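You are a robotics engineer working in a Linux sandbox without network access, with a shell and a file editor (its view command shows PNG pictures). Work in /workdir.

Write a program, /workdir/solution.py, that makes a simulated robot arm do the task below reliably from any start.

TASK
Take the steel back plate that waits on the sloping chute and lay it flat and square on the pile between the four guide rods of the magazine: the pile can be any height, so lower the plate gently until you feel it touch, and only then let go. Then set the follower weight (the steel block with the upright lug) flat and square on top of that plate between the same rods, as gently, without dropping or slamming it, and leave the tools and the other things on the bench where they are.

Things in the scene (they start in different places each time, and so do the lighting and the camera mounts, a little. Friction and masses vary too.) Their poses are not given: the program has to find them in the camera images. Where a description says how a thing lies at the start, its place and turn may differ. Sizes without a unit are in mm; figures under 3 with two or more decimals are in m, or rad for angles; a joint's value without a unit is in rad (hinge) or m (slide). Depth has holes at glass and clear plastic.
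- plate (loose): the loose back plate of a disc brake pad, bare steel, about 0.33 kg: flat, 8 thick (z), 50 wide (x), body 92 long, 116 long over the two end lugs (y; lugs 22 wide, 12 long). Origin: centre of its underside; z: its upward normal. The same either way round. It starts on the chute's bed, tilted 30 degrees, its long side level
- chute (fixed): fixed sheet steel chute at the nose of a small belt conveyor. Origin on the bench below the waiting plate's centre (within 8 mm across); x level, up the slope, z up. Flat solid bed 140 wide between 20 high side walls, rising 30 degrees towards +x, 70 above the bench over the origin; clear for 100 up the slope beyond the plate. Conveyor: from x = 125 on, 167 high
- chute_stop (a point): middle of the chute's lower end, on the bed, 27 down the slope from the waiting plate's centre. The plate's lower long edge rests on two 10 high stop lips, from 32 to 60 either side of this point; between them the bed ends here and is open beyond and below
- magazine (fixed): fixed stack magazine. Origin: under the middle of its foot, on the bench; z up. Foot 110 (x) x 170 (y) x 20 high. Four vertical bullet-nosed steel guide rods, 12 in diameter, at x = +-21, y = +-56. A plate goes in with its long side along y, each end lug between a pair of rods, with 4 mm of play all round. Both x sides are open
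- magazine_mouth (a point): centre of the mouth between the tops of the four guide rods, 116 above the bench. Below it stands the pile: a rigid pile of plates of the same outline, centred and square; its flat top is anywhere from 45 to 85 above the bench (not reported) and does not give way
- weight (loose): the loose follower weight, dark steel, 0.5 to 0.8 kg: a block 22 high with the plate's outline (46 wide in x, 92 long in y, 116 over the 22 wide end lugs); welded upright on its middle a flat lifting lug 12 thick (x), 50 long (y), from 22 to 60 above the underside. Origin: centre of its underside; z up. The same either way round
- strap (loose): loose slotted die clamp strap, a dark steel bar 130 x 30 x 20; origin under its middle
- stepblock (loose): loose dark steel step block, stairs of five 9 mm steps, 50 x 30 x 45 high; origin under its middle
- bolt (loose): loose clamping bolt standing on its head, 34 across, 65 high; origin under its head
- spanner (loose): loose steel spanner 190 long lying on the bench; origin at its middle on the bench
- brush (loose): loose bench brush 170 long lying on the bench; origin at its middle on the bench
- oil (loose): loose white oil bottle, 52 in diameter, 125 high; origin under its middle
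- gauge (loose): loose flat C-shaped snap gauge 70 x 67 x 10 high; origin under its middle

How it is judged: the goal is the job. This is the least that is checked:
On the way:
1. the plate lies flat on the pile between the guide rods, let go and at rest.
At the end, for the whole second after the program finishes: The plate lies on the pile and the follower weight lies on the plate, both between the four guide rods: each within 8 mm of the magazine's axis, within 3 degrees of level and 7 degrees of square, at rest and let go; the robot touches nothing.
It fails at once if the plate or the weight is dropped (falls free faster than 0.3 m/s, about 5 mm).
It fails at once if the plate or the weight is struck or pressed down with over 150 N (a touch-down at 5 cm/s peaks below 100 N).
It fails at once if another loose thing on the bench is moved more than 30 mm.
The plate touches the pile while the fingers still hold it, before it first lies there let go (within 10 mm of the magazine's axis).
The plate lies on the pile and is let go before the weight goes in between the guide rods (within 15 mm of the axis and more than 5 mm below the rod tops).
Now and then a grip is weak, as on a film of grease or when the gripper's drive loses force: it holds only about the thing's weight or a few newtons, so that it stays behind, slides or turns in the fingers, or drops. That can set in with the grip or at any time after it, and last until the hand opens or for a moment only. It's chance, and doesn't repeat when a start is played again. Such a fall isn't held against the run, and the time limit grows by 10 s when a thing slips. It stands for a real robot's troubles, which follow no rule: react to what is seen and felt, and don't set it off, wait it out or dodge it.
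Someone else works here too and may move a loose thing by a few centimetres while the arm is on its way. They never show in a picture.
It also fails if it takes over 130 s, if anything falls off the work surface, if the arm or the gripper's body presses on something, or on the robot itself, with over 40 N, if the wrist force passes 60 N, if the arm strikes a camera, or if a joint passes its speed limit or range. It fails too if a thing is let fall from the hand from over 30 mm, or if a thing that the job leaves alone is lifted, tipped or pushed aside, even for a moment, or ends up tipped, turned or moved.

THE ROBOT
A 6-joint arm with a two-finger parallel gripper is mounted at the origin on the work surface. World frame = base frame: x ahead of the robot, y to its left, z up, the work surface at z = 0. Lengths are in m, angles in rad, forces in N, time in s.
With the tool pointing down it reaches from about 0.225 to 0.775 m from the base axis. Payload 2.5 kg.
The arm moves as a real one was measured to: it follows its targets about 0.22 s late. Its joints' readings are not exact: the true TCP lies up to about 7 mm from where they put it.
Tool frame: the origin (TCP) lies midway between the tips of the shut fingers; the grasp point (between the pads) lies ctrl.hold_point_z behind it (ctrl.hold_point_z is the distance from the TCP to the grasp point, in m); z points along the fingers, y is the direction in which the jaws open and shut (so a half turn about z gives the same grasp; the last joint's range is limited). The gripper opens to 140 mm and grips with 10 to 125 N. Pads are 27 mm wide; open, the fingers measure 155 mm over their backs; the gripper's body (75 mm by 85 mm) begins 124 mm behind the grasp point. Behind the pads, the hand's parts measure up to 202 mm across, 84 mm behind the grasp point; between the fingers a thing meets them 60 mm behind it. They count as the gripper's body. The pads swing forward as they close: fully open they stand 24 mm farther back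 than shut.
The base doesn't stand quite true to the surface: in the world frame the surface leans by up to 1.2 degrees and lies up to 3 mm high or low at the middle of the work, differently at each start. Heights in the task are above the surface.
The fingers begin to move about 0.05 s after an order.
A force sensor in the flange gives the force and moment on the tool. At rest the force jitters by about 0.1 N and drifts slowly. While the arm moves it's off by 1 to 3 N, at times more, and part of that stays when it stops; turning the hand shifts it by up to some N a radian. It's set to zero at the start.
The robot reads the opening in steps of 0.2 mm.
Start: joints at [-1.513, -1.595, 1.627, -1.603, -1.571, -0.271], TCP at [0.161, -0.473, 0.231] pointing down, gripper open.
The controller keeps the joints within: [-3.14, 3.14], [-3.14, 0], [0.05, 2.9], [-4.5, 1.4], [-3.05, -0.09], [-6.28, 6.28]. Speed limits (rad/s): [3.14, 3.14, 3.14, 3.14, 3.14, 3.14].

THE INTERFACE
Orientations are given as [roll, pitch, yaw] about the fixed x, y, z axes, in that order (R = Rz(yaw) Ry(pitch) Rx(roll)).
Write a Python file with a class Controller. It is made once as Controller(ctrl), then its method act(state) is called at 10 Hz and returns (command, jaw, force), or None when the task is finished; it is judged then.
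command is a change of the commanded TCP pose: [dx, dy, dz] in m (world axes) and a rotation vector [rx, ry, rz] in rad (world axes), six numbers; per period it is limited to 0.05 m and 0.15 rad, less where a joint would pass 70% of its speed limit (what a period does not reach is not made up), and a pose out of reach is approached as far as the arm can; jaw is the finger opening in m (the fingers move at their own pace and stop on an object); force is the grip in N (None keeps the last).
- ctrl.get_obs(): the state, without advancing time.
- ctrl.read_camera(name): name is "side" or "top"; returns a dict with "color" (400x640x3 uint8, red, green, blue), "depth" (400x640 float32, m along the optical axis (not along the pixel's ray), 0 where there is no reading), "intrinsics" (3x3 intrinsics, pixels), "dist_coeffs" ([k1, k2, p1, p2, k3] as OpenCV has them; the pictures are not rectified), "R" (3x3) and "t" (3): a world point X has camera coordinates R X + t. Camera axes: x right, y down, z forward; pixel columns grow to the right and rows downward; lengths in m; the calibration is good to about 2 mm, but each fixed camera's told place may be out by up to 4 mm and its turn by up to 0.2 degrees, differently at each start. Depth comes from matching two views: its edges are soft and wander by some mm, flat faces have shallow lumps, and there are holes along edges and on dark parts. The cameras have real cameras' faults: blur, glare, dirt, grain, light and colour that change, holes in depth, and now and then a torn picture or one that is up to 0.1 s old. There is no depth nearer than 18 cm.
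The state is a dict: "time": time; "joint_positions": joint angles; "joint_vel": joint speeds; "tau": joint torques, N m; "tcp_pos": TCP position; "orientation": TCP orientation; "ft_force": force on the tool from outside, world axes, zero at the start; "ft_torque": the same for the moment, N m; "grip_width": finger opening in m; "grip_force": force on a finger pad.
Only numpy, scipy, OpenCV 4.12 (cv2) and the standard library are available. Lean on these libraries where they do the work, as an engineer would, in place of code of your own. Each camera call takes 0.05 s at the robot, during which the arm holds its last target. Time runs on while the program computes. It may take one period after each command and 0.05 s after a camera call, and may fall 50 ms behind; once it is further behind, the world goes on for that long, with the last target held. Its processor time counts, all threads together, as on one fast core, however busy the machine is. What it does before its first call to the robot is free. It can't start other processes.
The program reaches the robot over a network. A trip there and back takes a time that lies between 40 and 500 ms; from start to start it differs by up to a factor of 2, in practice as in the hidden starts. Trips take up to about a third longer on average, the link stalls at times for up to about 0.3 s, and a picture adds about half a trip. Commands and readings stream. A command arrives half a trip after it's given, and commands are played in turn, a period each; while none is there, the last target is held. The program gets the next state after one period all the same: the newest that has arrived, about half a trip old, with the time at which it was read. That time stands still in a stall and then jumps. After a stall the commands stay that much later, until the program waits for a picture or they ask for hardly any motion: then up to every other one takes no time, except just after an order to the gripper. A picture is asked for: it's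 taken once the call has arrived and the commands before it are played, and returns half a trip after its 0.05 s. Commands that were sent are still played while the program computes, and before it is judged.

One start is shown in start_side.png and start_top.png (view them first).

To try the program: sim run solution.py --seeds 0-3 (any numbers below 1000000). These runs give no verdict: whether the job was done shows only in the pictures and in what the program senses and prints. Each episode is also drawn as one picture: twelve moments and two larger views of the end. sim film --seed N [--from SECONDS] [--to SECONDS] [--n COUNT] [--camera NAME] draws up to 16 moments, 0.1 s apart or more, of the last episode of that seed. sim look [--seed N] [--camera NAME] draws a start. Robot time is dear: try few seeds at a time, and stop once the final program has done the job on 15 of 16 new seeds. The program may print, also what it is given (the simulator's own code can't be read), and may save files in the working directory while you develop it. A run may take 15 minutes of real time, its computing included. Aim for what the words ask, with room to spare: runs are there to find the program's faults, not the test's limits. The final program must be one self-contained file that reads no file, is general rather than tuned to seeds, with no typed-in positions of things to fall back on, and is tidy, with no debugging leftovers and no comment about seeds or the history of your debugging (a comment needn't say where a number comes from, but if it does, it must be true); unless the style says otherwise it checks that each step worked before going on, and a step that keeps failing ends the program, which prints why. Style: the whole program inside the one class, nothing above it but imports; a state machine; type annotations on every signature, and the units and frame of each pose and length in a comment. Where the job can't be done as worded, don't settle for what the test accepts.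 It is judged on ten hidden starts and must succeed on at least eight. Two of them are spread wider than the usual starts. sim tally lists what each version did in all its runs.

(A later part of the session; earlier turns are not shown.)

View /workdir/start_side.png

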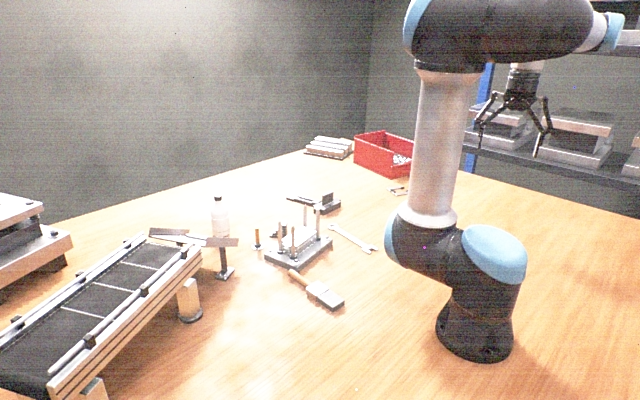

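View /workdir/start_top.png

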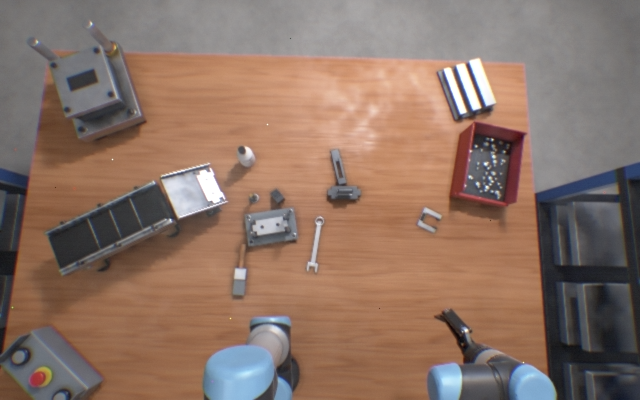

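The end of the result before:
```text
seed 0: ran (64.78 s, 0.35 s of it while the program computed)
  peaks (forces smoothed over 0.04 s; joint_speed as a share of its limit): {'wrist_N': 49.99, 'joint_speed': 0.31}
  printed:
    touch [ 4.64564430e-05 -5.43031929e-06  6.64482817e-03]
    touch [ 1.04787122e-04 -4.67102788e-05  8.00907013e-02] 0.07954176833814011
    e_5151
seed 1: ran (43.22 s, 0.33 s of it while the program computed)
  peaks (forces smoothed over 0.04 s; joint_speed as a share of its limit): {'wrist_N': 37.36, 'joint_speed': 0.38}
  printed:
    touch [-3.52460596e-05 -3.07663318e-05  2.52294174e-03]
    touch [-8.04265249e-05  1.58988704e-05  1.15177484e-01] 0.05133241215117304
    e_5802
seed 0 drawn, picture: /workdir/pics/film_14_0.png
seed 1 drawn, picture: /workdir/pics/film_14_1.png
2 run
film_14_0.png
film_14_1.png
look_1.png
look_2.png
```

```bash
cd /workdir; cat > lg.py <<'E'
import pickle,sys,numpy as np
from scipy.spatial.transform import Rotation
np.set_printoptions(precision=2,suppress=True,linewidth=200)
d=pickle.load(open(sys.argv[1],'rb'));tags=sys.argv[2].split(',');step=int(sys.argv[3]) if len(sys.argv)>3 else 1
for i,(tag,st,T,jaw) in enumerate(d['log']):
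    if tag in tags and i%step==0:
        R=T[:3,:3]
        print(i,tag,'%.2f z%.1f'%(st['time'],T[2,3]*1e3),'err',(st['tcp_pos']-T[:3,3])@R*1e3,'F',st['ft_force']@R,'M',st['ft_torque']@R,'w %.1f gf %.0f'%(st['grip_width']*1e3,st['grip_force']))
E
python3 lg.py data/e_5151.pkl touch,back,close,lift; python3 lg.py data/e_5151.pkl carry,tilt,ins 6;  python3 lg.py data/e_5151.pkl ins | tail -8; python3 lg.py data/e_5151.pkl hold,open; python3 lg.py data/e_5802.pkl ins,hold | tail -45
cat > view2.py <<'E'
import pickle,sys,numpy as np,cv2
rows=[]
for f in sys.argv[1:]:
  d=pickle.load(open(f,'rb'))
  for k in(2,3):
    r=[]
    for p in d['pics'][1:]:
        c=p[k];q=c['intrinsics']@(c['R']@p[1][:3,3]+c['t']);q=q[:2]/q[2]
        r.append(cv2.resize(cv2.getRectSubPix(c['color'],(100,100),tuple(q))[:,:,::-1],None,fx=3.8,fy=3.8,interpolation=cv2.INTER_CUBIC))
    r+=[r[0]*0]*(-len(r)%5)
    rows+=[np.hstack(r[i:i+5]) for i in range(0,len(r),5)]
cv2.imwrite('v.png',np.vstack(rows))
E
python3 view2.py data/e_5151.pkl data/e_5802.pkl
```

View /workdir/v.png

View /workdir/pics/film_14_0.png

```text
74 touch 10.54 z89.9 err [-0.    0.   -0.45] F [-9.22  1.67 -3.44] M [-0.99 -0.3  -0.08] w 75.1 gf 0
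75 touch 10.64 z89.5 err [-0.    0.   -0.82] F [-9.46  1.81 -3.43] M [-1.   -0.3  -0.09] w 75.1 gf 0
76 touch 10.74 z89.2 err [-0.01 -0.   -1.21] F [-9.3   1.76 -3.55] M [-0.99 -0.3  -0.09] w 75.1 gf 0
77 touch 10.84 z88.8 err [ 0.   0.  -1.6] F [-9.2   1.66 -3.47] M [-0.99 -0.29 -0.09] w 75.1 gf 0
78 touch 10.94 z88.5 err [-0.01 -0.   -2.  ] F [-9.25  1.72 -3.59] M [-1.   -0.3  -0.09] w 75.1 gf 0
79 touch 11.04 z88.1 err [-0.   0.  -2.4] F [-9.39  1.59 -3.47] M [-0.99 -0.3  -0.09] w 75.1 gf 0
80 touch 11.14 z87.8 err [ 0.    0.   -2.76] F [-9.63  1.67 -3.65] M [-0.99 -0.31 -0.09] w 75.1 gf 0
81 touch 11.24 z87.5 err [ 0.01 -0.   -2.97] F [-9.39  1.81 -3.22] M [-1.   -0.31 -0.1 ] w 75.1 gf 0
82 touch 11.34 z87.1 err [-0.   -0.   -3.06] F [-9.61  1.69 -3.08] M [-1.   -0.32 -0.1 ] w 75.1 gf 0
83 touch 11.44 z86.8 err [-0.   0.  -3.1] F [-9.65  1.98 -3.17] M [-1.   -0.32 -0.09] w 75.1 gf 0
84 touch 11.54 z86.4 err [ 0.   -0.   -3.12] F [-9.53  1.85 -3.13] M [-1.   -0.31 -0.08] w 75.1 gf 0
85 touch 11.64 z86.1 err [-0.    0.01 -3.12] F [-9.79  1.55 -3.6 ] M [-1.   -0.31 -0.08] w 75.1 gf 0
86 touch 11.74 z85.7 err [-0.   -0.   -3.12] F [-9.39  1.92 -3.41] M [-1.   -0.31 -0.09] w 75.1 gf 0
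87 touch 11.84 z85.4 err [-0.    0.   -3.13] F [-9.49  1.94 -3.36] M [-1.01 -0.31 -0.09] w 75.1 gf 0
88 touch 11.94 z85.0 err [ 0.   -0.   -3.13] F [-8.98  1.66 -3.17] M [-1.   -0.3  -0.09] w 75.1 gf 0
89 touch 12.04 z84.7 err [ 0.    0.   -3.13] F [-9.27  1.96 -3.26] M [-1.02 -0.3  -0.08] w 75.1 gf 0
90 touch 12.14 z84.4 err [-0.    0.   -3.13] F [-9.13  1.99 -3.17] M [-1.   -0.29 -0.08] w 75.1 gf 0
91 touch 12.24 z84.0 err [-0.   -0.   -3.13] F [-9.21  1.79 -3.08] M [-1.   -0.3  -0.09] w 75.1 gf 0
92 touch 12.34 z83.7 err [-0.    0.   -3.13] F [-9.33  1.57 -3.19] M [-0.99 -0.3  -0.09] w 75.1 gf 0
93 touch 12.44 z83.3 err [-0.   -0.   -3.12] F [-9.56  1.26 -3.09] M [-0.99 -0.3  -0.09] w 75.1 gf 0
94 touch 12.54 z83.0 err [ 0.   -0.   -3.13] F [-9.25  1.61 -3.23] M [-1.01 -0.29 -0.09] w 75.1 gf 0
95 touch 12.64 z82.6 err [ 0.    0.   -3.13] F [-9.27  1.43 -3.36] M [-1.   -0.29 -0.09] w 75.1 gf 0
96 touch 12.74 z82.3 err [-0.   -0.   -3.13] F [-9.21  1.53 -3.42] M [-0.99 -0.3  -0.09] w 75.1 gf 0
97 touch 12.84 z82.0 err [-0.    0.   -3.13] F [-9.12  1.48 -3.37] M [-1.   -0.29 -0.09] w 75.1 gf 0
98 touch 12.94 z81.6 err [-0.    0.   -3.13] F [-9.19  1.72 -3.44] M [-0.99 -0.29 -0.09] w 75.1 gf 0
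99 touch 13.04 z81.3 err [-0.   -0.   -3.13] F [-9.06  1.66 -3.66] M [-1.   -0.29 -0.09] w 75.1 gf 0
100 touch 13.14 z80.9 err [-0.   -0.   -3.13] F [-9.02  1.76 -3.66] M [-1.   -0.3  -0.08] w 75.1 gf 0
101 touch 13.24 z80.6 err [ 0.    0.   -3.13] F [-9.29  1.77 -3.48] M [-1.   -0.31 -0.1 ] w 75.1 gf 0
102 touch 13.34 z80.2 err [-0.    0.   -3.13] F [-9.57  1.68 -3.53] M [-1.   -0.31 -0.09] w 75.1 gf 0
103 touch 13.44 z79.9 err [-0.01 -0.   -3.13] F [-9.88  1.4  -3.3 ] M [-1.   -0.32 -0.09] w 75.1 gf 0
104 touch 13.54 z79.5 err [ 0.    0.01 -3.13] F [-9.87  1.4  -3.35] M [-0.99 -0.31 -0.1 ] w 75.1 gf 0
105 touch 13.64 z79.2 err [-0.   -0.   -3.13] F [-9.75  2.04 -3.33] M [-1.   -0.32 -0.1 ] w 75.1 gf 0
106 touch 13.74 z78.9 err [-0.    0.   -3.13] F [-9.47  1.86 -3.5 ] M [-1.   -0.31 -0.1 ] w 75.1 gf 0
107 touch 13.84 z78.5 err [-0.   -0.   -3.13] F [-9.58  1.86 -3.42] M [-1.01 -0.31 -0.09] w 75.1 gf 0
108 touch 13.94 z78.2 err [ 0.   -0.   -3.13] F [-9.91  1.5  -3.37] M [-0.99 -0.31 -0.1 ] w 75.1 gf 0
109 touch 14.04 z77.8 err [-0.   -0.   -3.12] F [-9.66  1.26 -3.26] M [-0.98 -0.31 -0.09] w 75.1 gf 0
110 touch 14.14 z77.5 err [-0.   -0.   -3.13] F [-9.56  1.49 -3.07] M [-0.98 -0.31 -0.1 ] w 75.1 gf 0
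111 touch 14.24 z77.1 err [-0.    0.   -3.13] F [-9.68  1.37 -3.47] M [-0.99 -0.31 -0.09] w 75.1 gf 0
112 touch 14.34 z76.8 err [-0.   -0.   -3.12] F [-9.83  1.54 -3.41] M [-1.01 -0.32 -0.08] w 75.1 gf 0
113 touch 14.44 z76.5 err [-0.   -0.   -3.13] F [-9.57  1.69 -3.33] M [-1.   -0.32 -0.1 ] w 75.1 gf 0
114 touch 14.54 z76.1 err [-0.    0.   -3.13] F [-9.75  1.77 -3.52] M [-0.99 -0.32 -0.1 ] w 75.1 gf 0
115 touch 14.64 z75.8 err [-0.    0.   -3.12] F [-9.78  2.1  -3.33] M [-1.   -0.32 -0.09] w 75.1 gf 0
116 touch 14.74 z75.4 err [-0.    0.   -3.13] F [-9.7   1.97 -3.15] M [-1.   -0.32 -0.09] w 75.1 gf 0
117 touch 14.84 z75.1 err [-0.   -0.   -3.13] F [-9.7   1.9  -3.29] M [-0.99 -0.31 -0.09] w 75.1 gf 0
118 back 14.94 z75.1 err [ 0.05 -0.01 -2.96] F [-12.91   1.66 -10.55] M [-0.59 -1.36 -0.22] w 75.1 gf 4
119 back 15.04 z75.1 err [ 0.08 -0.02 -2.88] F [-15.91   1.19 -16.19] M [-0.24 -2.34 -0.36] w 75.1 gf 6
120 back 15.14 z75.1 err [ 0.12 -0.02 -2.82] F [-18.9    0.73 -22.12] M [ 0.12 -3.34 -0.47] w 75.1 gf 9
121 back 15.24 z75.1 err [ 0.16 -0.03 -2.75] F [-21.5    0.46 -28.23] M [ 0.47 -4.34 -0.58] w 75.1 gf 12
122 back 15.34 z75.1 err [ 0.2  -0.04 -2.69] F [-24.73   0.22 -34.13] M [ 0.83 -5.32 -0.7 ] w 75.1 gf 15
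123 back 15.44 z75.1 err [ 0.24 -0.04 -2.63] F [-27.66  -0.11 -40.13] M [ 1.19 -6.31 -0.83] w 75.1 gf 18
124 back 15.54 z75.1 err [ 0.28 -0.05 -2.58] F [-29.99  -0.32 -44.87] M [ 1.46 -7.14 -0.92] w 75.1 gf 21
125 back 15.64 z75.1 err [ 0.29 -0.05 -2.57] F [-30.98  -0.3  -46.83] M [ 1.58 -7.51 -0.96] w 75.1 gf 22
126 back 15.74 z76.1 err [ 0.29 -0.05 -1.32] F [-31.36  -0.4  -47.65] M [ 1.63 -7.66 -0.98] w 75.1 gf 22
127 back 15.84 z78.5 err [ 0.28 -0.05  1.42] F [-31.58  -0.49 -47.78] M [ 1.64 -7.72 -0.99] w 75.1 gf 22
128 back 15.94 z80.8 err [ 0.26 -0.05  4.16] F [-31.67  -0.59 -48.01] M [ 1.67 -7.76 -0.99] w 75.1 gf 22
129 back 16.04 z81.9 err [ 0.26 -0.05  5.4 ] F [-31.77  -0.36 -48.21] M [ 1.67 -7.77 -1.  ] w 75.1 gf 22
130 back 16.14 z81.9 err [ 0.26 -0.04  5.4 ] F [-31.61  -0.53 -48.19] M [ 1.67 -7.77 -0.99] w 75.1 gf 22
131 back 16.24 z81.9 err [ 0.26 -0.04  5.4 ] F [-31.87  -0.51 -48.25] M [ 1.66 -7.77 -0.99] w 75.1 gf 22
132 back 16.34 z81.9 err [0.24 0.   5.33] F [-30.15  -0.02 -44.48] M [ 1.4  -7.23 -0.93] w 75.1 gf 21
133 back 16.44 z81.9 err [0.13 0.03 5.13] F [-23.16   1.06 -27.92] M [ 0.35 -4.77 -0.64] w 75.1 gf 12
134 back 16.54 z81.9 err [0.01 0.05 4.74] F [-9.36  1.92 -2.83] M [-1.02 -0.29 -0.09] w 75.1 gf 0
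135 back 16.64 z81.9 err [-0.01  0.02  3.21] F [-9.6   1.36 -2.85] M [-0.99 -0.3  -0.09] w 75.1 gf 0
136 back 16.74 z81.9 err [0.02 0.01 1.58] F [-9.58  1.57 -2.79] M [-1.   -0.32 -0.1 ] w 75.1 gf 0
137 back 16.84 z81.9 err [0.02 0.   0.68] F [-9.18  1.83 -2.62] M [-1.   -0.31 -0.09] w 75.1 gf 0
138 close 16.94 z81.9 err [0.01 0.01 0.28] F [-9.57  2.02 -2.75] M [-1.02 -0.31 -0.09] w 75.1 gf 0
139 close 17.04 z81.9 err [0.02 0.01 0.11] F [-9.67  1.92 -3.12] M [-1.02 -0.31 -0.08] w 75.1 gf 0
140 close 17.14 z81.9 err [ 0.   -0.    0.05] F [-9.27  1.71 -2.85] M [-1.01 -0.3  -0.09] w 75.1 gf 0
141 close 17.24 z81.9 err [-0.    0.    0.02] F [-9.28  1.8  -2.89] M [-1.01 -0.31 -0.09] w 75.1 gf 0
142 close 17.34 z81.9 err [-0.    0.    0.01] F [-9.31  1.88 -2.9 ] M [-1.01 -0.31 -0.1 ] w 75.1 gf 0
143 close 17.44 z81.9 err [-0.  0.  0.] F [-9.44  1.97 -2.89] M [-1.01 -0.31 -0.08] w 75.1 gf 0
144 close 17.54 z81.9 err [-0. -0. -0.] F [-9.35  1.87 -3.02] M [-1.01 -0.31 -0.1 ] w 58.9 gf 0
145 close 17.64 z81.9 err [ 0.32  0.23 -0.5 ] F [-9.56  3.49 -8.47] M [-1.45 -0.33 -0.1 ] w 47.5 gf 41
146 close 17.74 z81.9 err [ 0.32  0.24 -0.51] F [-9.91  3.32 -7.89] M [-1.42 -0.35 -0.11] w 47.5 gf 41
147 close 17.84 z81.9 err [ 0.32  0.24 -0.51] F [-9.77  3.27 -7.73] M [-1.42 -0.35 -0.1 ] w 47.5 gf 41
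148 close 17.94 z81.9 err [ 0.32  0.24 -0.51] F [-9.83  3.43 -7.83] M [-1.41 -0.34 -0.11] w 47.5 gf 41
149 close 18.04 z81.9 err [ 0.32  0.24 -0.5 ] F [-9.75  3.36 -7.76] M [-1.41 -0.34 -0.09] w 47.5 gf 41
150 close 18.14 z81.9 err [ 0.32  0.24 -0.51] F [-9.77  3.35 -8.05] M [-1.41 -0.34 -0.1 ] w 47.5 gf 41
151 close 18.24 z81.9 err [ 0.32  0.24 -0.51] F [-9.74  3.51 -7.7 ] M [-1.42 -0.35 -0.11] w 47.5 gf 41
152 close 18.34 z81.9 err [ 0.32  0.24 -0.51] F [-9.77  3.52 -7.82] M [-1.42 -0.34 -0.1 ] w 47.5 gf 41
153 close 18.44 z81.9 err [ 0.32  0.24 -0.5 ] F [-9.63  3.42 -7.7 ] M [-1.42 -0.34 -0.1 ] w 47.5 gf 41
154 close 18.54 z81.9 err [ 0.32  0.24 -0.51] F [-9.72  3.37 -7.81] M [-1.41 -0.34 -0.11] w 47.5 gf 41
155 close 18.64 z81.9 err [ 0.32  0.24 -0.51] F [-10.     3.34  -7.99] M [-1.41 -0.34 -0.1 ] w 47.5 gf 41
156 close 18.74 z81.9 err [ 0.32  0.24 -0.51] F [-9.8   3.4  -7.89] M [-1.43 -0.35 -0.1 ] w 47.5 gf 41
157 close 18.84 z81.9 err [ 0.32  0.24 -0.5 ] F [-9.91  3.49 -7.64] M [-1.42 -0.34 -0.11] w 47.5 gf 41
158 lift 18.94 z83.6 err [0.32 1.1  0.94] F [-9.75  3.51 -8.04] M [-1.43 -0.33 -0.11] w 47.5 gf 41
159 lift 19.04 z88.3 err [0.29 3.49 4.97] F [-9.84  3.46 -7.71] M [-1.42 -0.33 -0.11] w 47.5 gf 41
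160 lift 19.14 z95.4 err [ 0.26  7.14 11.12] F [-9.93  3.46 -7.74] M [-1.41 -0.34 -0.11] w 47.5 gf 41
161 lift 19.24 z104.5 err [ 0.21 11.76 18.91] F [-9.85  3.23 -7.79] M [-1.41 -0.34 -0.11] w 47.5 gf 41
162 lift 19.34 z114.9 err [ 0.17 17.08 27.87] F [-9.73  3.3  -7.71] M [-1.42 -0.34 -0.11] w 47.5 gf 41
163 lift 19.44 z126.2 err [ 0.11 22.82 37.55] F [-9.77  3.3  -7.76] M [-1.42 -0.34 -0.09] w 47.5 gf 41
164 lift 19.54 z137.7 err [ 0.01 28.64 47.39] F [-8.75  4.31 -4.31] M [-1.71 -0.01 -0.09] w 47.5 gf 41
165 lift 19.64 z148.9 err [-0.53 33.83 56.69] F [-9.6   3.33  1.23] M [-1.68 -0.33 -0.11] w 47.5 gf 40
166 lift 19.74 z159.3 err [-0.65 37.62 63.27] F [-9.89  3.72  0.71] M [-1.68 -0.29 -0.1 ] w 47.5 gf 40
167 lift 19.84 z168.4 err [-0.64 39.61 66.61] F [-9.93  4.27  1.2 ] M [-1.68 -0.29 -0.1 ] w 47.5 gf 40
168 lift 19.94 z175.5 err [-0.59 39.57 66.52] F [-9.86  3.95  0.69] M [-1.67 -0.3  -0.11] w 47.5 gf 40
169 lift 20.04 z180.2 err [-0.5  37.41 62.84] F [-9.91  3.56  0.62] M [-1.65 -0.31 -0.11] w 47.5 gf 40
170 lift 20.14 z181.9 err [-0.39 33.1  55.52] F [-9.47  4.38  0.38] M [-1.66 -0.29 -0.1 ] w 47.5 gf 40
171 lift 20.24 z181.9 err [-0.28 27.56 46.15] F [-9.98  4.07  0.64] M [-1.68 -0.29 -0.1 ] w 47.5 gf 40
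172 lift 20.34 z181.9 err [-0.19 21.92 36.62] F [-9.54  4.23  0.22] M [-1.64 -0.3  -0.1 ] w 47.5 gf 40
173 lift 20.44 z181.9 err [-0.12 16.47 27.42] F [-9.07  3.17  0.29] M [-1.65 -0.29 -0.09] w 47.5 gf 40
174 lift 20.54 z181.9 err [-0.08 11.47 19.02] F [-9.33  3.42 -0.02] M [-1.63 -0.29 -0.1 ] w 47.5 gf 40
175 lift 20.64 z181.9 err [-0.06  7.21 11.87] F [-9.14  4.42  0.26] M [-1.64 -0.3  -0.1 ] w 47.5 gf 40
176 lift 20.74 z181.9 err [-0.06  3.98  6.45] F [-10.     3.56   0.32] M [-1.6  -0.29 -0.09] w 47.5 gf 40
180 carry 22.65 z182.2 err [ 10.42 -16.31  10.18] F [-9.88  2.6   0.61] M [-1.61 -0.45 -0.07] w 47.5 gf 40
186 carry 23.25 z183.5 err [ 81.28 -57.7   32.85] F [-9.88 -1.6   1.66] M [-1.29 -0.94 -0.02] w 47.5 gf 40
192 carry 23.85 z185.0 err [146.25 -21.12  21.36] F [-9.04 -5.1   2.48] M [-0.73 -1.2  -0.09] w 47.5 gf 40
198 carry 24.45 z186.3 err [123.94  29.14   5.84] F [-10.86  -9.34   3.78] M [-0.21 -0.98 -0.21] w 47.5 gf 40
204 carry 25.05 z176.0 err [43.35 14.48 -9.04] F [-12.11  -7.26   4.26] M [ 0.07 -0.64 -0.18] w 47.5 gf 40
210 carry 25.65 z156.6 err [  1.7    0.31 -27.45] F [-13.1   -6.05   3.25] M [ 0.17 -0.49 -0.15] w 47.5 gf 40
216 tilt 27.95 z158.4 err [ 0.14 -0.43  2.13] F [-13.68  -6.73   3.04] M [ 0.18 -0.46 -0.2 ] w 47.5 gf 40
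222 tilt 28.55 z165.7 err [ 0.12 -4.72  7.67] F [-13.59  -7.05   0.66] M [ 0.22 -0.35 -0.37] w 47.5 gf 40
228 tilt 29.15 z166.6 err [-0.1  -2.41  3.31] F [-13.83  -7.36   1.68] M [ 1.52 -0.45 -0.23] w 47.5 gf 40
234 tilt 31.27 z166.6 err [ 0.14 -0.47  0.34] F [-13.01  -6.93   3.46] M [ 1.97 -0.46 -0.08] w 47.5 gf 41
240 tilt 31.87 z166.6 err [ 0.07 -0.34  0.82] F [-12.92  -5.14   6.35] M [ 1.87 -0.48  0.12] w 47.5 gf 41
246 tilt 32.47 z166.6 err [-0.11  0.35  1.12] F [-12.79  -5.07   6.14] M [ 0.63 -0.49  0.11] w 47.5 gf 40
252 tilt 33.07 z166.6 err [0.04 0.32 0.56] F [-13.07  -4.66   4.6 ] M [-0.86 -0.48 -0.1 ] w 47.5 gf 40
258 tilt 35.18 z158.6 err [ 0.08 -0.64 -7.72] F [-12.88  -6.06   2.96] M [-1.08 -0.4  -0.28] w 47.5 gf 40
264 tilt 35.78 z143.2 err [ -0.02   0.12 -18.09] F [-13.13  -5.5    3.1 ] M [-0.54 -0.45 -0.25] w 47.5 gf 40
270 tilt 36.38 z134.6 err [  0.09  -0.18 -15.75] F [-13.33  -6.67   3.86] M [ 0.18 -0.48 -0.15] w 47.5 gf 40
276 tilt 36.98 z134.6 err [ 0.15 -0.21 -0.02] F [-12.87  -5.6    3.33] M [ 0.17 -0.46 -0.14] w 47.5 gf 40
282 ins 37.58 z132.1 err [ 0.15 -0.2  -2.17] F [-13.27  -5.86   3.31] M [ 0.16 -0.47 -0.15] w 47.5 gf 40
288 ins 38.18 z129.1 err [ 0.15 -0.2  -3.57] F [-13.45  -5.97   3.52] M [ 0.16 -0.48 -0.15] w 47.5 gf 40
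294 ins 38.78 z126.1 err [ 0.15 -0.2  -3.58] F [-13.4   -5.58   3.7 ] M [ 0.16 -0.48 -0.14] w 47.5 gf 40
300 ins 39.38 z123.1 err [ 0.14 -0.2  -3.58] F [-12.73  -5.86   3.63] M [ 0.16 -0.46 -0.14] w 47.5 gf 40
306 ins 39.98 z120.1 err [ 0.15 -0.21 -3.58] F [-12.7   -5.91   3.66] M [ 0.17 -0.45 -0.14] w 47.5 gf 40
312 ins 40.58 z117.1 err [ 0.15 -0.21 -3.58] F [-12.7   -5.93   3.64] M [ 0.17 -0.45 -0.15] w 47.5 gf 40
318 ins 41.18 z114.1 err [ 0.15 -0.21 -3.58] F [-12.88  -6.02   3.68] M [ 0.16 -0.46 -0.15] w 47.5 gf 40
324 ins 41.78 z111.1 err [ 0.15 -0.21 -3.58] F [-12.75  -6.08   3.71] M [ 0.17 -0.46 -0.14] w 47.5 gf 40
330 ins 42.38 z108.1 err [ 0.15 -0.21 -3.59] F [-13.31  -6.29   3.84] M [ 0.17 -0.47 -0.15] w 47.5 gf 40
336 ins 42.98 z105.1 err [ 0.15 -0.21 -3.58] F [-13.12  -5.75   3.47] M [ 0.16 -0.47 -0.14] w 47.5 gf 40
342 ins 43.58 z102.1 err [ 0.15 -0.21 -3.59] F [-13.    -6.18   3.71] M [ 0.18 -0.47 -0.13] w 47.5 gf 40
348 ins 44.18 z99.1 err [ 0.15 -0.21 -3.59] F [-13.24  -5.98   3.82] M [ 0.18 -0.48 -0.15] w 47.5 gf 40
354 ins 44.78 z96.1 err [ 0.15 -0.21 -3.59] F [-12.9  -6.4   3.8] M [ 0.18 -0.48 -0.16] w 47.5 gf 40
360 ins 45.38 z93.1 err [ 0.15 -0.22 -3.58] F [-13.43  -6.15   3.77] M [ 0.19 -0.48 -0.15] w 47.5 gf 40
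366 ins 45.98 z90.1 err [ 0.15 -0.22 -3.59] F [-13.08  -6.11   3.83] M [ 0.17 -0.48 -0.14] w 47.5 gf 40
372 ins 46.58 z87.1 err [ 0.15 -0.22 -3.59] F [-13.53  -5.9    3.56] M [ 0.18 -0.47 -0.14] w 47.5 gf 40
378 ins 47.18 z84.1 err [ 0.16 -0.22 -3.58] F [-12.71  -6.03   3.55] M [ 0.17 -0.46 -0.14] w 47.5 gf 40
373 ins 46.68 z86.6 err [ 0.15 -0.22 -3.58] F [-13.3   -6.32   3.79] M [ 0.17 -0.48 -0.14] w 47.5 gf 40
374 ins 46.78 z86.1 err [ 0.16 -0.22 -3.58] F [-13.06  -6.01   3.69] M [ 0.17 -0.47 -0.15] w 47.5 gf 40
375 ins 46.88 z85.6 err [ 0.15 -0.22 -3.59] F [-13.    -5.84   3.61] M [ 0.16 -0.48 -0.14] w 47.5 gf 40
376 ins 46.98 z85.1 err [ 0.16 -0.22 -3.59] F [-12.87  -5.85   3.66] M [ 0.16 -0.48 -0.15] w 47.5 gf 40
377 ins 47.08 z84.6 err [ 0.16 -0.21 -3.59] F [-12.98  -6.15   3.55] M [ 0.18 -0.47 -0.14] w 47.5 gf 40
378 ins 47.18 z84.1 err [ 0.16 -0.22 -3.58] F [-12.71  -6.03   3.55] M [ 0.17 -0.46 -0.14] w 47.5 gf 40
379 ins 47.28 z83.6 err [ 0.13 -0.18 -3.64] F [-12.49  -6.21   1.81] M [ 0.22 -0.45 -0.13] w 47.5 gf 41
380 ins 47.38 z83.1 err [ 0.06 -0.08 -3.8 ] F [-12.14  -6.63  -0.39] M [ 0.28 -0.42 -0.14] w 47.5 gf 41
381 hold 47.48 z83.1 err [-0.05  0.1  -3.59] F [-11.8   -7.73  -5.48] M [ 0.47 -0.23 -0.15] w 47.5 gf 41
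382 hold 47.58 z83.1 err [-0.18  0.32 -3.49] F [-11.3   -8.51 -11.45] M [ 0.8   0.05 -0.13] w 47.5 gf 42
383 hold 47.68 z83.1 err [-0.31  0.52 -3.4 ] F [-10.34  -9.49 -17.68] M [ 1.22  0.33 -0.14] w 47.5 gf 42
384 hold 47.78 z83.1 err [-0.43  0.72 -3.32] F [ -9.71 -10.31 -23.2 ] M [ 1.64  0.59 -0.13] w 47.5 gf 43
385 hold 47.88 z83.1 err [-0.56  0.93 -3.24] F [ -8.55 -10.98 -29.23] M [ 2.04  0.88 -0.13] w 47.5 gf 43
386 hold 47.98 z83.1 err [-0.69  1.13 -3.16] F [ -8.27 -11.8  -35.24] M [ 2.43  1.14 -0.13] w 47.5 gf 44
387 hold 48.08 z83.1 err [-0.81  1.32 -3.1 ] F [ -7.72 -12.56 -39.87] M [ 2.75  1.34 -0.13] w 47.5 gf 44
388 hold 48.18 z83.1 err [-0.87  1.42 -3.07] F [ -7.55 -13.01 -42.14] M [ 2.9   1.44 -0.14] w 47.5 gf 44
389 hold 48.28 z83.1 err [-0.9   1.47 -3.06] F [ -7.3  -13.44 -42.84] M [ 2.96  1.47 -0.13] w 47.5 gf 44
390 hold 48.38 z83.1 err [-0.92  1.49 -3.06] F [ -7.37 -13.39 -43.39] M [ 3.    1.49 -0.13] w 47.5 gf 44
391 hold 48.48 z83.6 err [-0.91  1.48 -2.49] F [ -7.2  -13.21 -43.54] M [ 3.    1.49 -0.12] w 47.5 gf 44
392 hold 48.58 z84.9 err [-0.9   1.44 -1.26] F [ -7.17 -13.19 -43.74] M [ 3.01  1.51 -0.13] w 47.5 gf 44
393 hold 48.68 z86.1 err [-0.89  1.41 -0.03] F [ -7.2  -13.38 -43.5 ] M [ 3.02  1.52 -0.13] w 47.5 gf 44
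394 hold 48.78 z86.7 err [-0.88  1.39  0.53] F [ -7.22 -13.41 -43.65] M [ 3.03  1.51 -0.12] w 47.5 gf 44
395 hold 48.88 z86.7 err [-0.87  1.39  0.53] F [ -7.32 -13.31 -43.6 ] M [ 3.03  1.5  -0.13] w 47.5 gf 44
396 hold 48.98 z86.7 err [-0.87  1.39  0.53] F [ -7.34 -13.19 -43.49] M [ 3.02  1.51 -0.13] w 47.5 gf 44
397 hold 49.08 z86.7 err [-0.86  1.38  0.52] F [ -7.7  -12.85 -41.85] M [ 2.82  1.38 -0.13] w 47.5 gf 44
398 hold 49.18 z86.7 err [-0.8   1.3   0.44] F [ -8.83 -10.86 -34.19] M [ 1.99  0.89 -0.12] w 47.5 gf 43
399 hold 49.28 z86.7 err [-0.71  1.21  0.28] F [-11.79  -6.36 -20.56] M [ 0.28 -0.12 -0.14] w 47.5 gf 42
400 hold 49.38 z86.7 err [-0.61  1.01  0.12] F [-14.05  -3.77  -8.59] M [-0.69 -0.9  -0.14] w 47.5 gf 41
401 open 50.99 z86.7 err [-0.17  0.14 -0.13] F [-13.82  -5.11  -0.28] M [-0.11 -0.86 -0.17] w 47.5 gf 41
402 open 51.09 z86.7 err [-0.17  0.14 -0.13] F [-14.05  -5.19   0.18] M [-0.12 -0.86 -0.16] w 47.5 gf 41
403 open 51.19 z86.7 err [-0.17  0.14 -0.13] F [-13.81  -5.36  -0.17] M [-0.11 -0.85 -0.14] w 47.5 gf 41
404 open 51.29 z86.7 err [-0.17  0.14 -0.13] F [-13.83  -5.36  -0.23] M [-0.11 -0.85 -0.15] w 47.5 gf 41
405 open 51.39 z86.7 err [-0.17  0.14 -0.13] F [-13.83  -5.3   -0.15] M [-0.11 -0.85 -0.14] w 47.5 gf 41
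406 open 51.49 z86.7 err [-0.17  0.14 -0.13] F [-13.85  -5.23  -0.14] M [-0.11 -0.86 -0.15] w 47.5 gf 41
407 open 51.59 z86.7 err [-0.01 -0.01  0.  ] F [-13.32  -5.58   0.02] M [ 0.19 -0.47 -0.14] w 63.5 gf 0
408 open 51.69 z86.7 err [0. 0. 0.] F [-13.34  -5.89   0.03] M [ 0.17 -0.47 -0.15] w 69.9 gf 0
409 open 51.79 z86.7 err [0. 0. 0.] F [-13.49  -5.73   0.13] M [ 0.18 -0.46 -0.14] w 69.9 gf 0
410 open 51.89 z86.7 err [ 0.   -0.    0.01] F [-13.28  -5.9   -0.04] M [ 0.18 -0.46 -0.14] w 69.9 gf 0
411 open 51.99 z86.7 err [0. 0. 0.] F [-13.59  -5.78  -0.06] M [ 0.18 -0.47 -0.15] w 69.9 gf 0
412 open 52.09 z86.7 err [ 0.   -0.    0.01] F [-13.32  -5.98   0.25] M [ 0.18 -0.47 -0.14] w 69.9 gf 0
413 open 52.19 z86.7 err [0. 0. 0.] F [-13.54  -5.98   0.05] M [ 0.18 -0.48 -0.15] w 69.9 gf 0
414 open 52.29 z86.7 err [0. 0. 0.] F [-13.41  -5.98   0.15] M [ 0.19 -0.47 -0.15] w 69.9 gf 0
415 open 52.39 z86.7 err [ 0.   -0.    0.01] F [-13.5  -5.8   0.1] M [ 0.18 -0.48 -0.15] w 69.9 gf 0
273 ins 35.62 z127.2 err [-0.05  0.2  -3.21] F [0.82 1.42 2.79] M [0.07 0.03 0.01] w 47.5 gf 41
274 ins 35.73 z126.7 err [-0.05  0.2  -3.28] F [0.69 1.56 2.88] M [0.06 0.02 0.02] w 47.5 gf 41
275 ins 35.83 z126.2 err [-0.05  0.2  -3.32] F [0.33 1.51 2.72] M [0.05 0.02 0.03] w 47.5 gf 41
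276 ins 35.92 z125.7 err [-0.05  0.21 -3.32] F [0.52 1.63 2.53] M [0.06 0.03 0.02] w 47.5 gf 41
277 ins 36.02 z125.2 err [-0.05  0.21 -3.33] F [0.65 1.65 2.7 ] M [0.07 0.03 0.02] w 47.5 gf 41
278 ins 36.12 z124.7 err [-0.05  0.21 -3.33] F [0.84 1.57 2.82] M [0.06 0.03 0.02] w 47.5 gf 41
279 ins 36.23 z124.2 err [-0.05  0.21 -3.33] F [0.61 1.67 3.03] M [0.06 0.02 0.03] w 47.5 gf 41
280 ins 36.33 z123.7 err [-0.05  0.21 -3.33] F [0.82 1.69 2.77] M [0.07 0.03 0.02] w 47.5 gf 41
281 ins 36.42 z123.2 err [-0.05  0.21 -3.33] F [0.74 1.32 2.73] M [0.05 0.03 0.03] w 47.5 gf 41
282 ins 36.52 z122.7 err [-0.05  0.21 -3.32] F [0.72 1.48 3.15] M [0.07 0.02 0.03] w 47.5 gf 41
283 ins 36.62 z122.2 err [-0.05  0.21 -3.33] F [0.74 1.52 3.17] M [0.06 0.02 0.02] w 47.5 gf 41
284 ins 36.73 z121.7 err [-0.05  0.21 -3.33] F [0.59 1.26 2.92] M [0.07 0.02 0.02] w 47.5 gf 41
285 ins 36.83 z121.2 err [-0.05  0.21 -3.33] F [0.93 1.45 3.25] M [0.05 0.02 0.02] w 47.5 gf 41
286 ins 36.92 z120.7 err [-0.05  0.21 -3.33] F [1.14 1.22 2.98] M [0.07 0.03 0.03] w 47.5 gf 41
287 ins 37.02 z120.2 err [-0.05  0.21 -3.33] F [1.04 1.25 2.62] M [0.06 0.03 0.  ] w 47.5 gf 41
288 ins 37.12 z119.7 err [-0.05  0.21 -3.33] F [0.94 1.43 3.06] M [0.07 0.02 0.02] w 47.5 gf 41
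289 ins 37.23 z119.2 err [-0.05  0.21 -3.33] F [0.94 1.29 2.95] M [0.06 0.03 0.02] w 47.5 gf 41
290 ins 37.33 z118.7 err [-0.05  0.21 -3.33] F [0.85 1.19 2.91] M [0.05 0.03 0.02] w 47.5 gf 41
291 ins 37.42 z118.2 err [-0.05  0.21 -3.33] F [0.39 1.11 3.18] M [0.06 0.03 0.01] w 47.5 gf 41
292 ins 37.52 z117.7 err [-0.05  0.21 -3.33] F [0.55 1.12 3.22] M [0.07 0.02 0.02] w 47.5 gf 41
293 ins 37.62 z117.2 err [-0.05  0.21 -3.33] F [0.7  0.95 3.05] M [0.07 0.02 0.02] w 47.5 gf 41
294 ins 37.73 z116.7 err [-0.05  0.21 -3.33] F [0.58 1.28 3.21] M [0.08 0.02 0.01] w 47.5 gf 41
295 ins 37.83 z116.2 err [-0.05  0.21 -3.33] F [0.63 1.31 2.94] M [0.06 0.03 0.02] w 47.5 gf 41
296 ins 37.92 z115.7 err [-0.04  0.18 -3.4 ] F [0.45 1.83 1.27] M [-0.1  -0.03  0.01] w 47.5 gf 41
297 ins 38.02 z115.2 err [-0.03  0.12 -3.54] F [ 0.8   2.14 -0.4 ] M [-0.25 -0.1  -0.02] w 47.5 gf 41
298 hold 38.12 z115.2 err [-0.02  0.08 -3.18] F [ 0.77  2.68 -2.35] M [-0.45 -0.17 -0.05] w 47.5 gf 41
299 hold 38.23 z115.2 err [ 0.    0.01 -2.83] F [ 0.69  2.33 -3.88] M [-0.57 -0.24 -0.05] w 47.5 gf 41
300 hold 38.33 z115.2 err [ 0.   -0.04 -2.47] F [ 1.23  2.88 -5.8 ] M [-0.78 -0.32 -0.09] w 47.5 gf 41
301 hold 38.42 z115.2 err [ 0.02 -0.08 -2.11] F [ 1.36  3.24 -7.67] M [-0.97 -0.39 -0.12] w 47.5 gf 41
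302 hold 38.52 z115.2 err [ 0.03 -0.13 -1.75] F [ 1.3   3.36 -9.76] M [-0.96 -0.47 -0.13] w 47.5 gf 42
303 hold 38.62 z115.2 err [ 0.06 -0.27 -1.37] F [ 1.3   2.96 -9.92] M [-0.85 -0.46 -0.1 ] w 47.5 gf 42
304 hold 38.73 z115.2 err [ 0.07 -0.31 -1.06] F [  1.23   2.98 -10.33] M [-0.78 -0.42 -0.09] w 47.5 gf 42
305 hold 38.83 z115.2 err [ 0.1  -0.33 -0.9 ] F [ 1.19  2.19 -9.3 ] M [-0.61 -0.35 -0.07] w 47.5 gf 42
306 hold 38.92 z115.2 err [ 0.1  -0.34 -0.82] F [ 1.61  2.42 -9.83] M [-0.68 -0.36 -0.07] w 47.5 gf 42
307 hold 39.02 z115.2 err [ 0.1  -0.34 -0.8 ] F [ 1.42  2.51 -9.97] M [-0.68 -0.36 -0.07] w 47.5 gf 42
308 hold 39.12 z115.7 err [ 0.1  -0.35 -0.29] F [  1.42   2.44 -10.15] M [-0.69 -0.37 -0.08] w 47.5 gf 42
309 hold 39.23 z116.8 err [ 0.11 -0.38  0.81] F [  1.43   2.43 -10.26] M [-0.7  -0.37 -0.08] w 47.5 gf 42
310 hold 39.33 z117.9 err [ 0.11 -0.41  1.9 ] F [  1.38   2.62 -10.05] M [-0.7  -0.36 -0.08] w 47.5 gf 42
311 hold 39.42 z118.4 err [ 0.12 -0.42  2.39] F [ 1.44  2.63 -9.95] M [-0.7  -0.37 -0.07] w 47.5 gf 42
312 hold 39.52 z118.4 err [ 0.12 -0.42  2.39] F [  1.24   2.56 -10.02] M [-0.71 -0.37 -0.08] w 47.5 gf 42
313 hold 39.62 z118.4 err [ 0.11 -0.42  2.39] F [  1.4    2.59 -10.17] M [-0.69 -0.36 -0.08] w 47.5 gf 42
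314 hold 39.73 z118.4 err [ 0.12 -0.41  2.26] F [ 1.27  2.29 -9.13] M [-0.58 -0.34 -0.06] w 47.5 gf 42
315 hold 39.83 z118.4 err [ 0.1  -0.34  1.89] F [ 1.2   2.14 -6.94] M [-0.41 -0.28 -0.04] w 47.5 gf 41
316 hold 39.92 z118.4 err [ 0.08 -0.27  1.28] F [ 1.33  1.3  -3.77] M [-0.07 -0.15  0.01] w 47.5 gf 41
317 hold 40.02 z118.4 err [ 0.05 -0.19  0.71] F [ 1.26  0.55 -0.79] M [ 0.25 -0.04  0.05] w 47.5 gf 41
```

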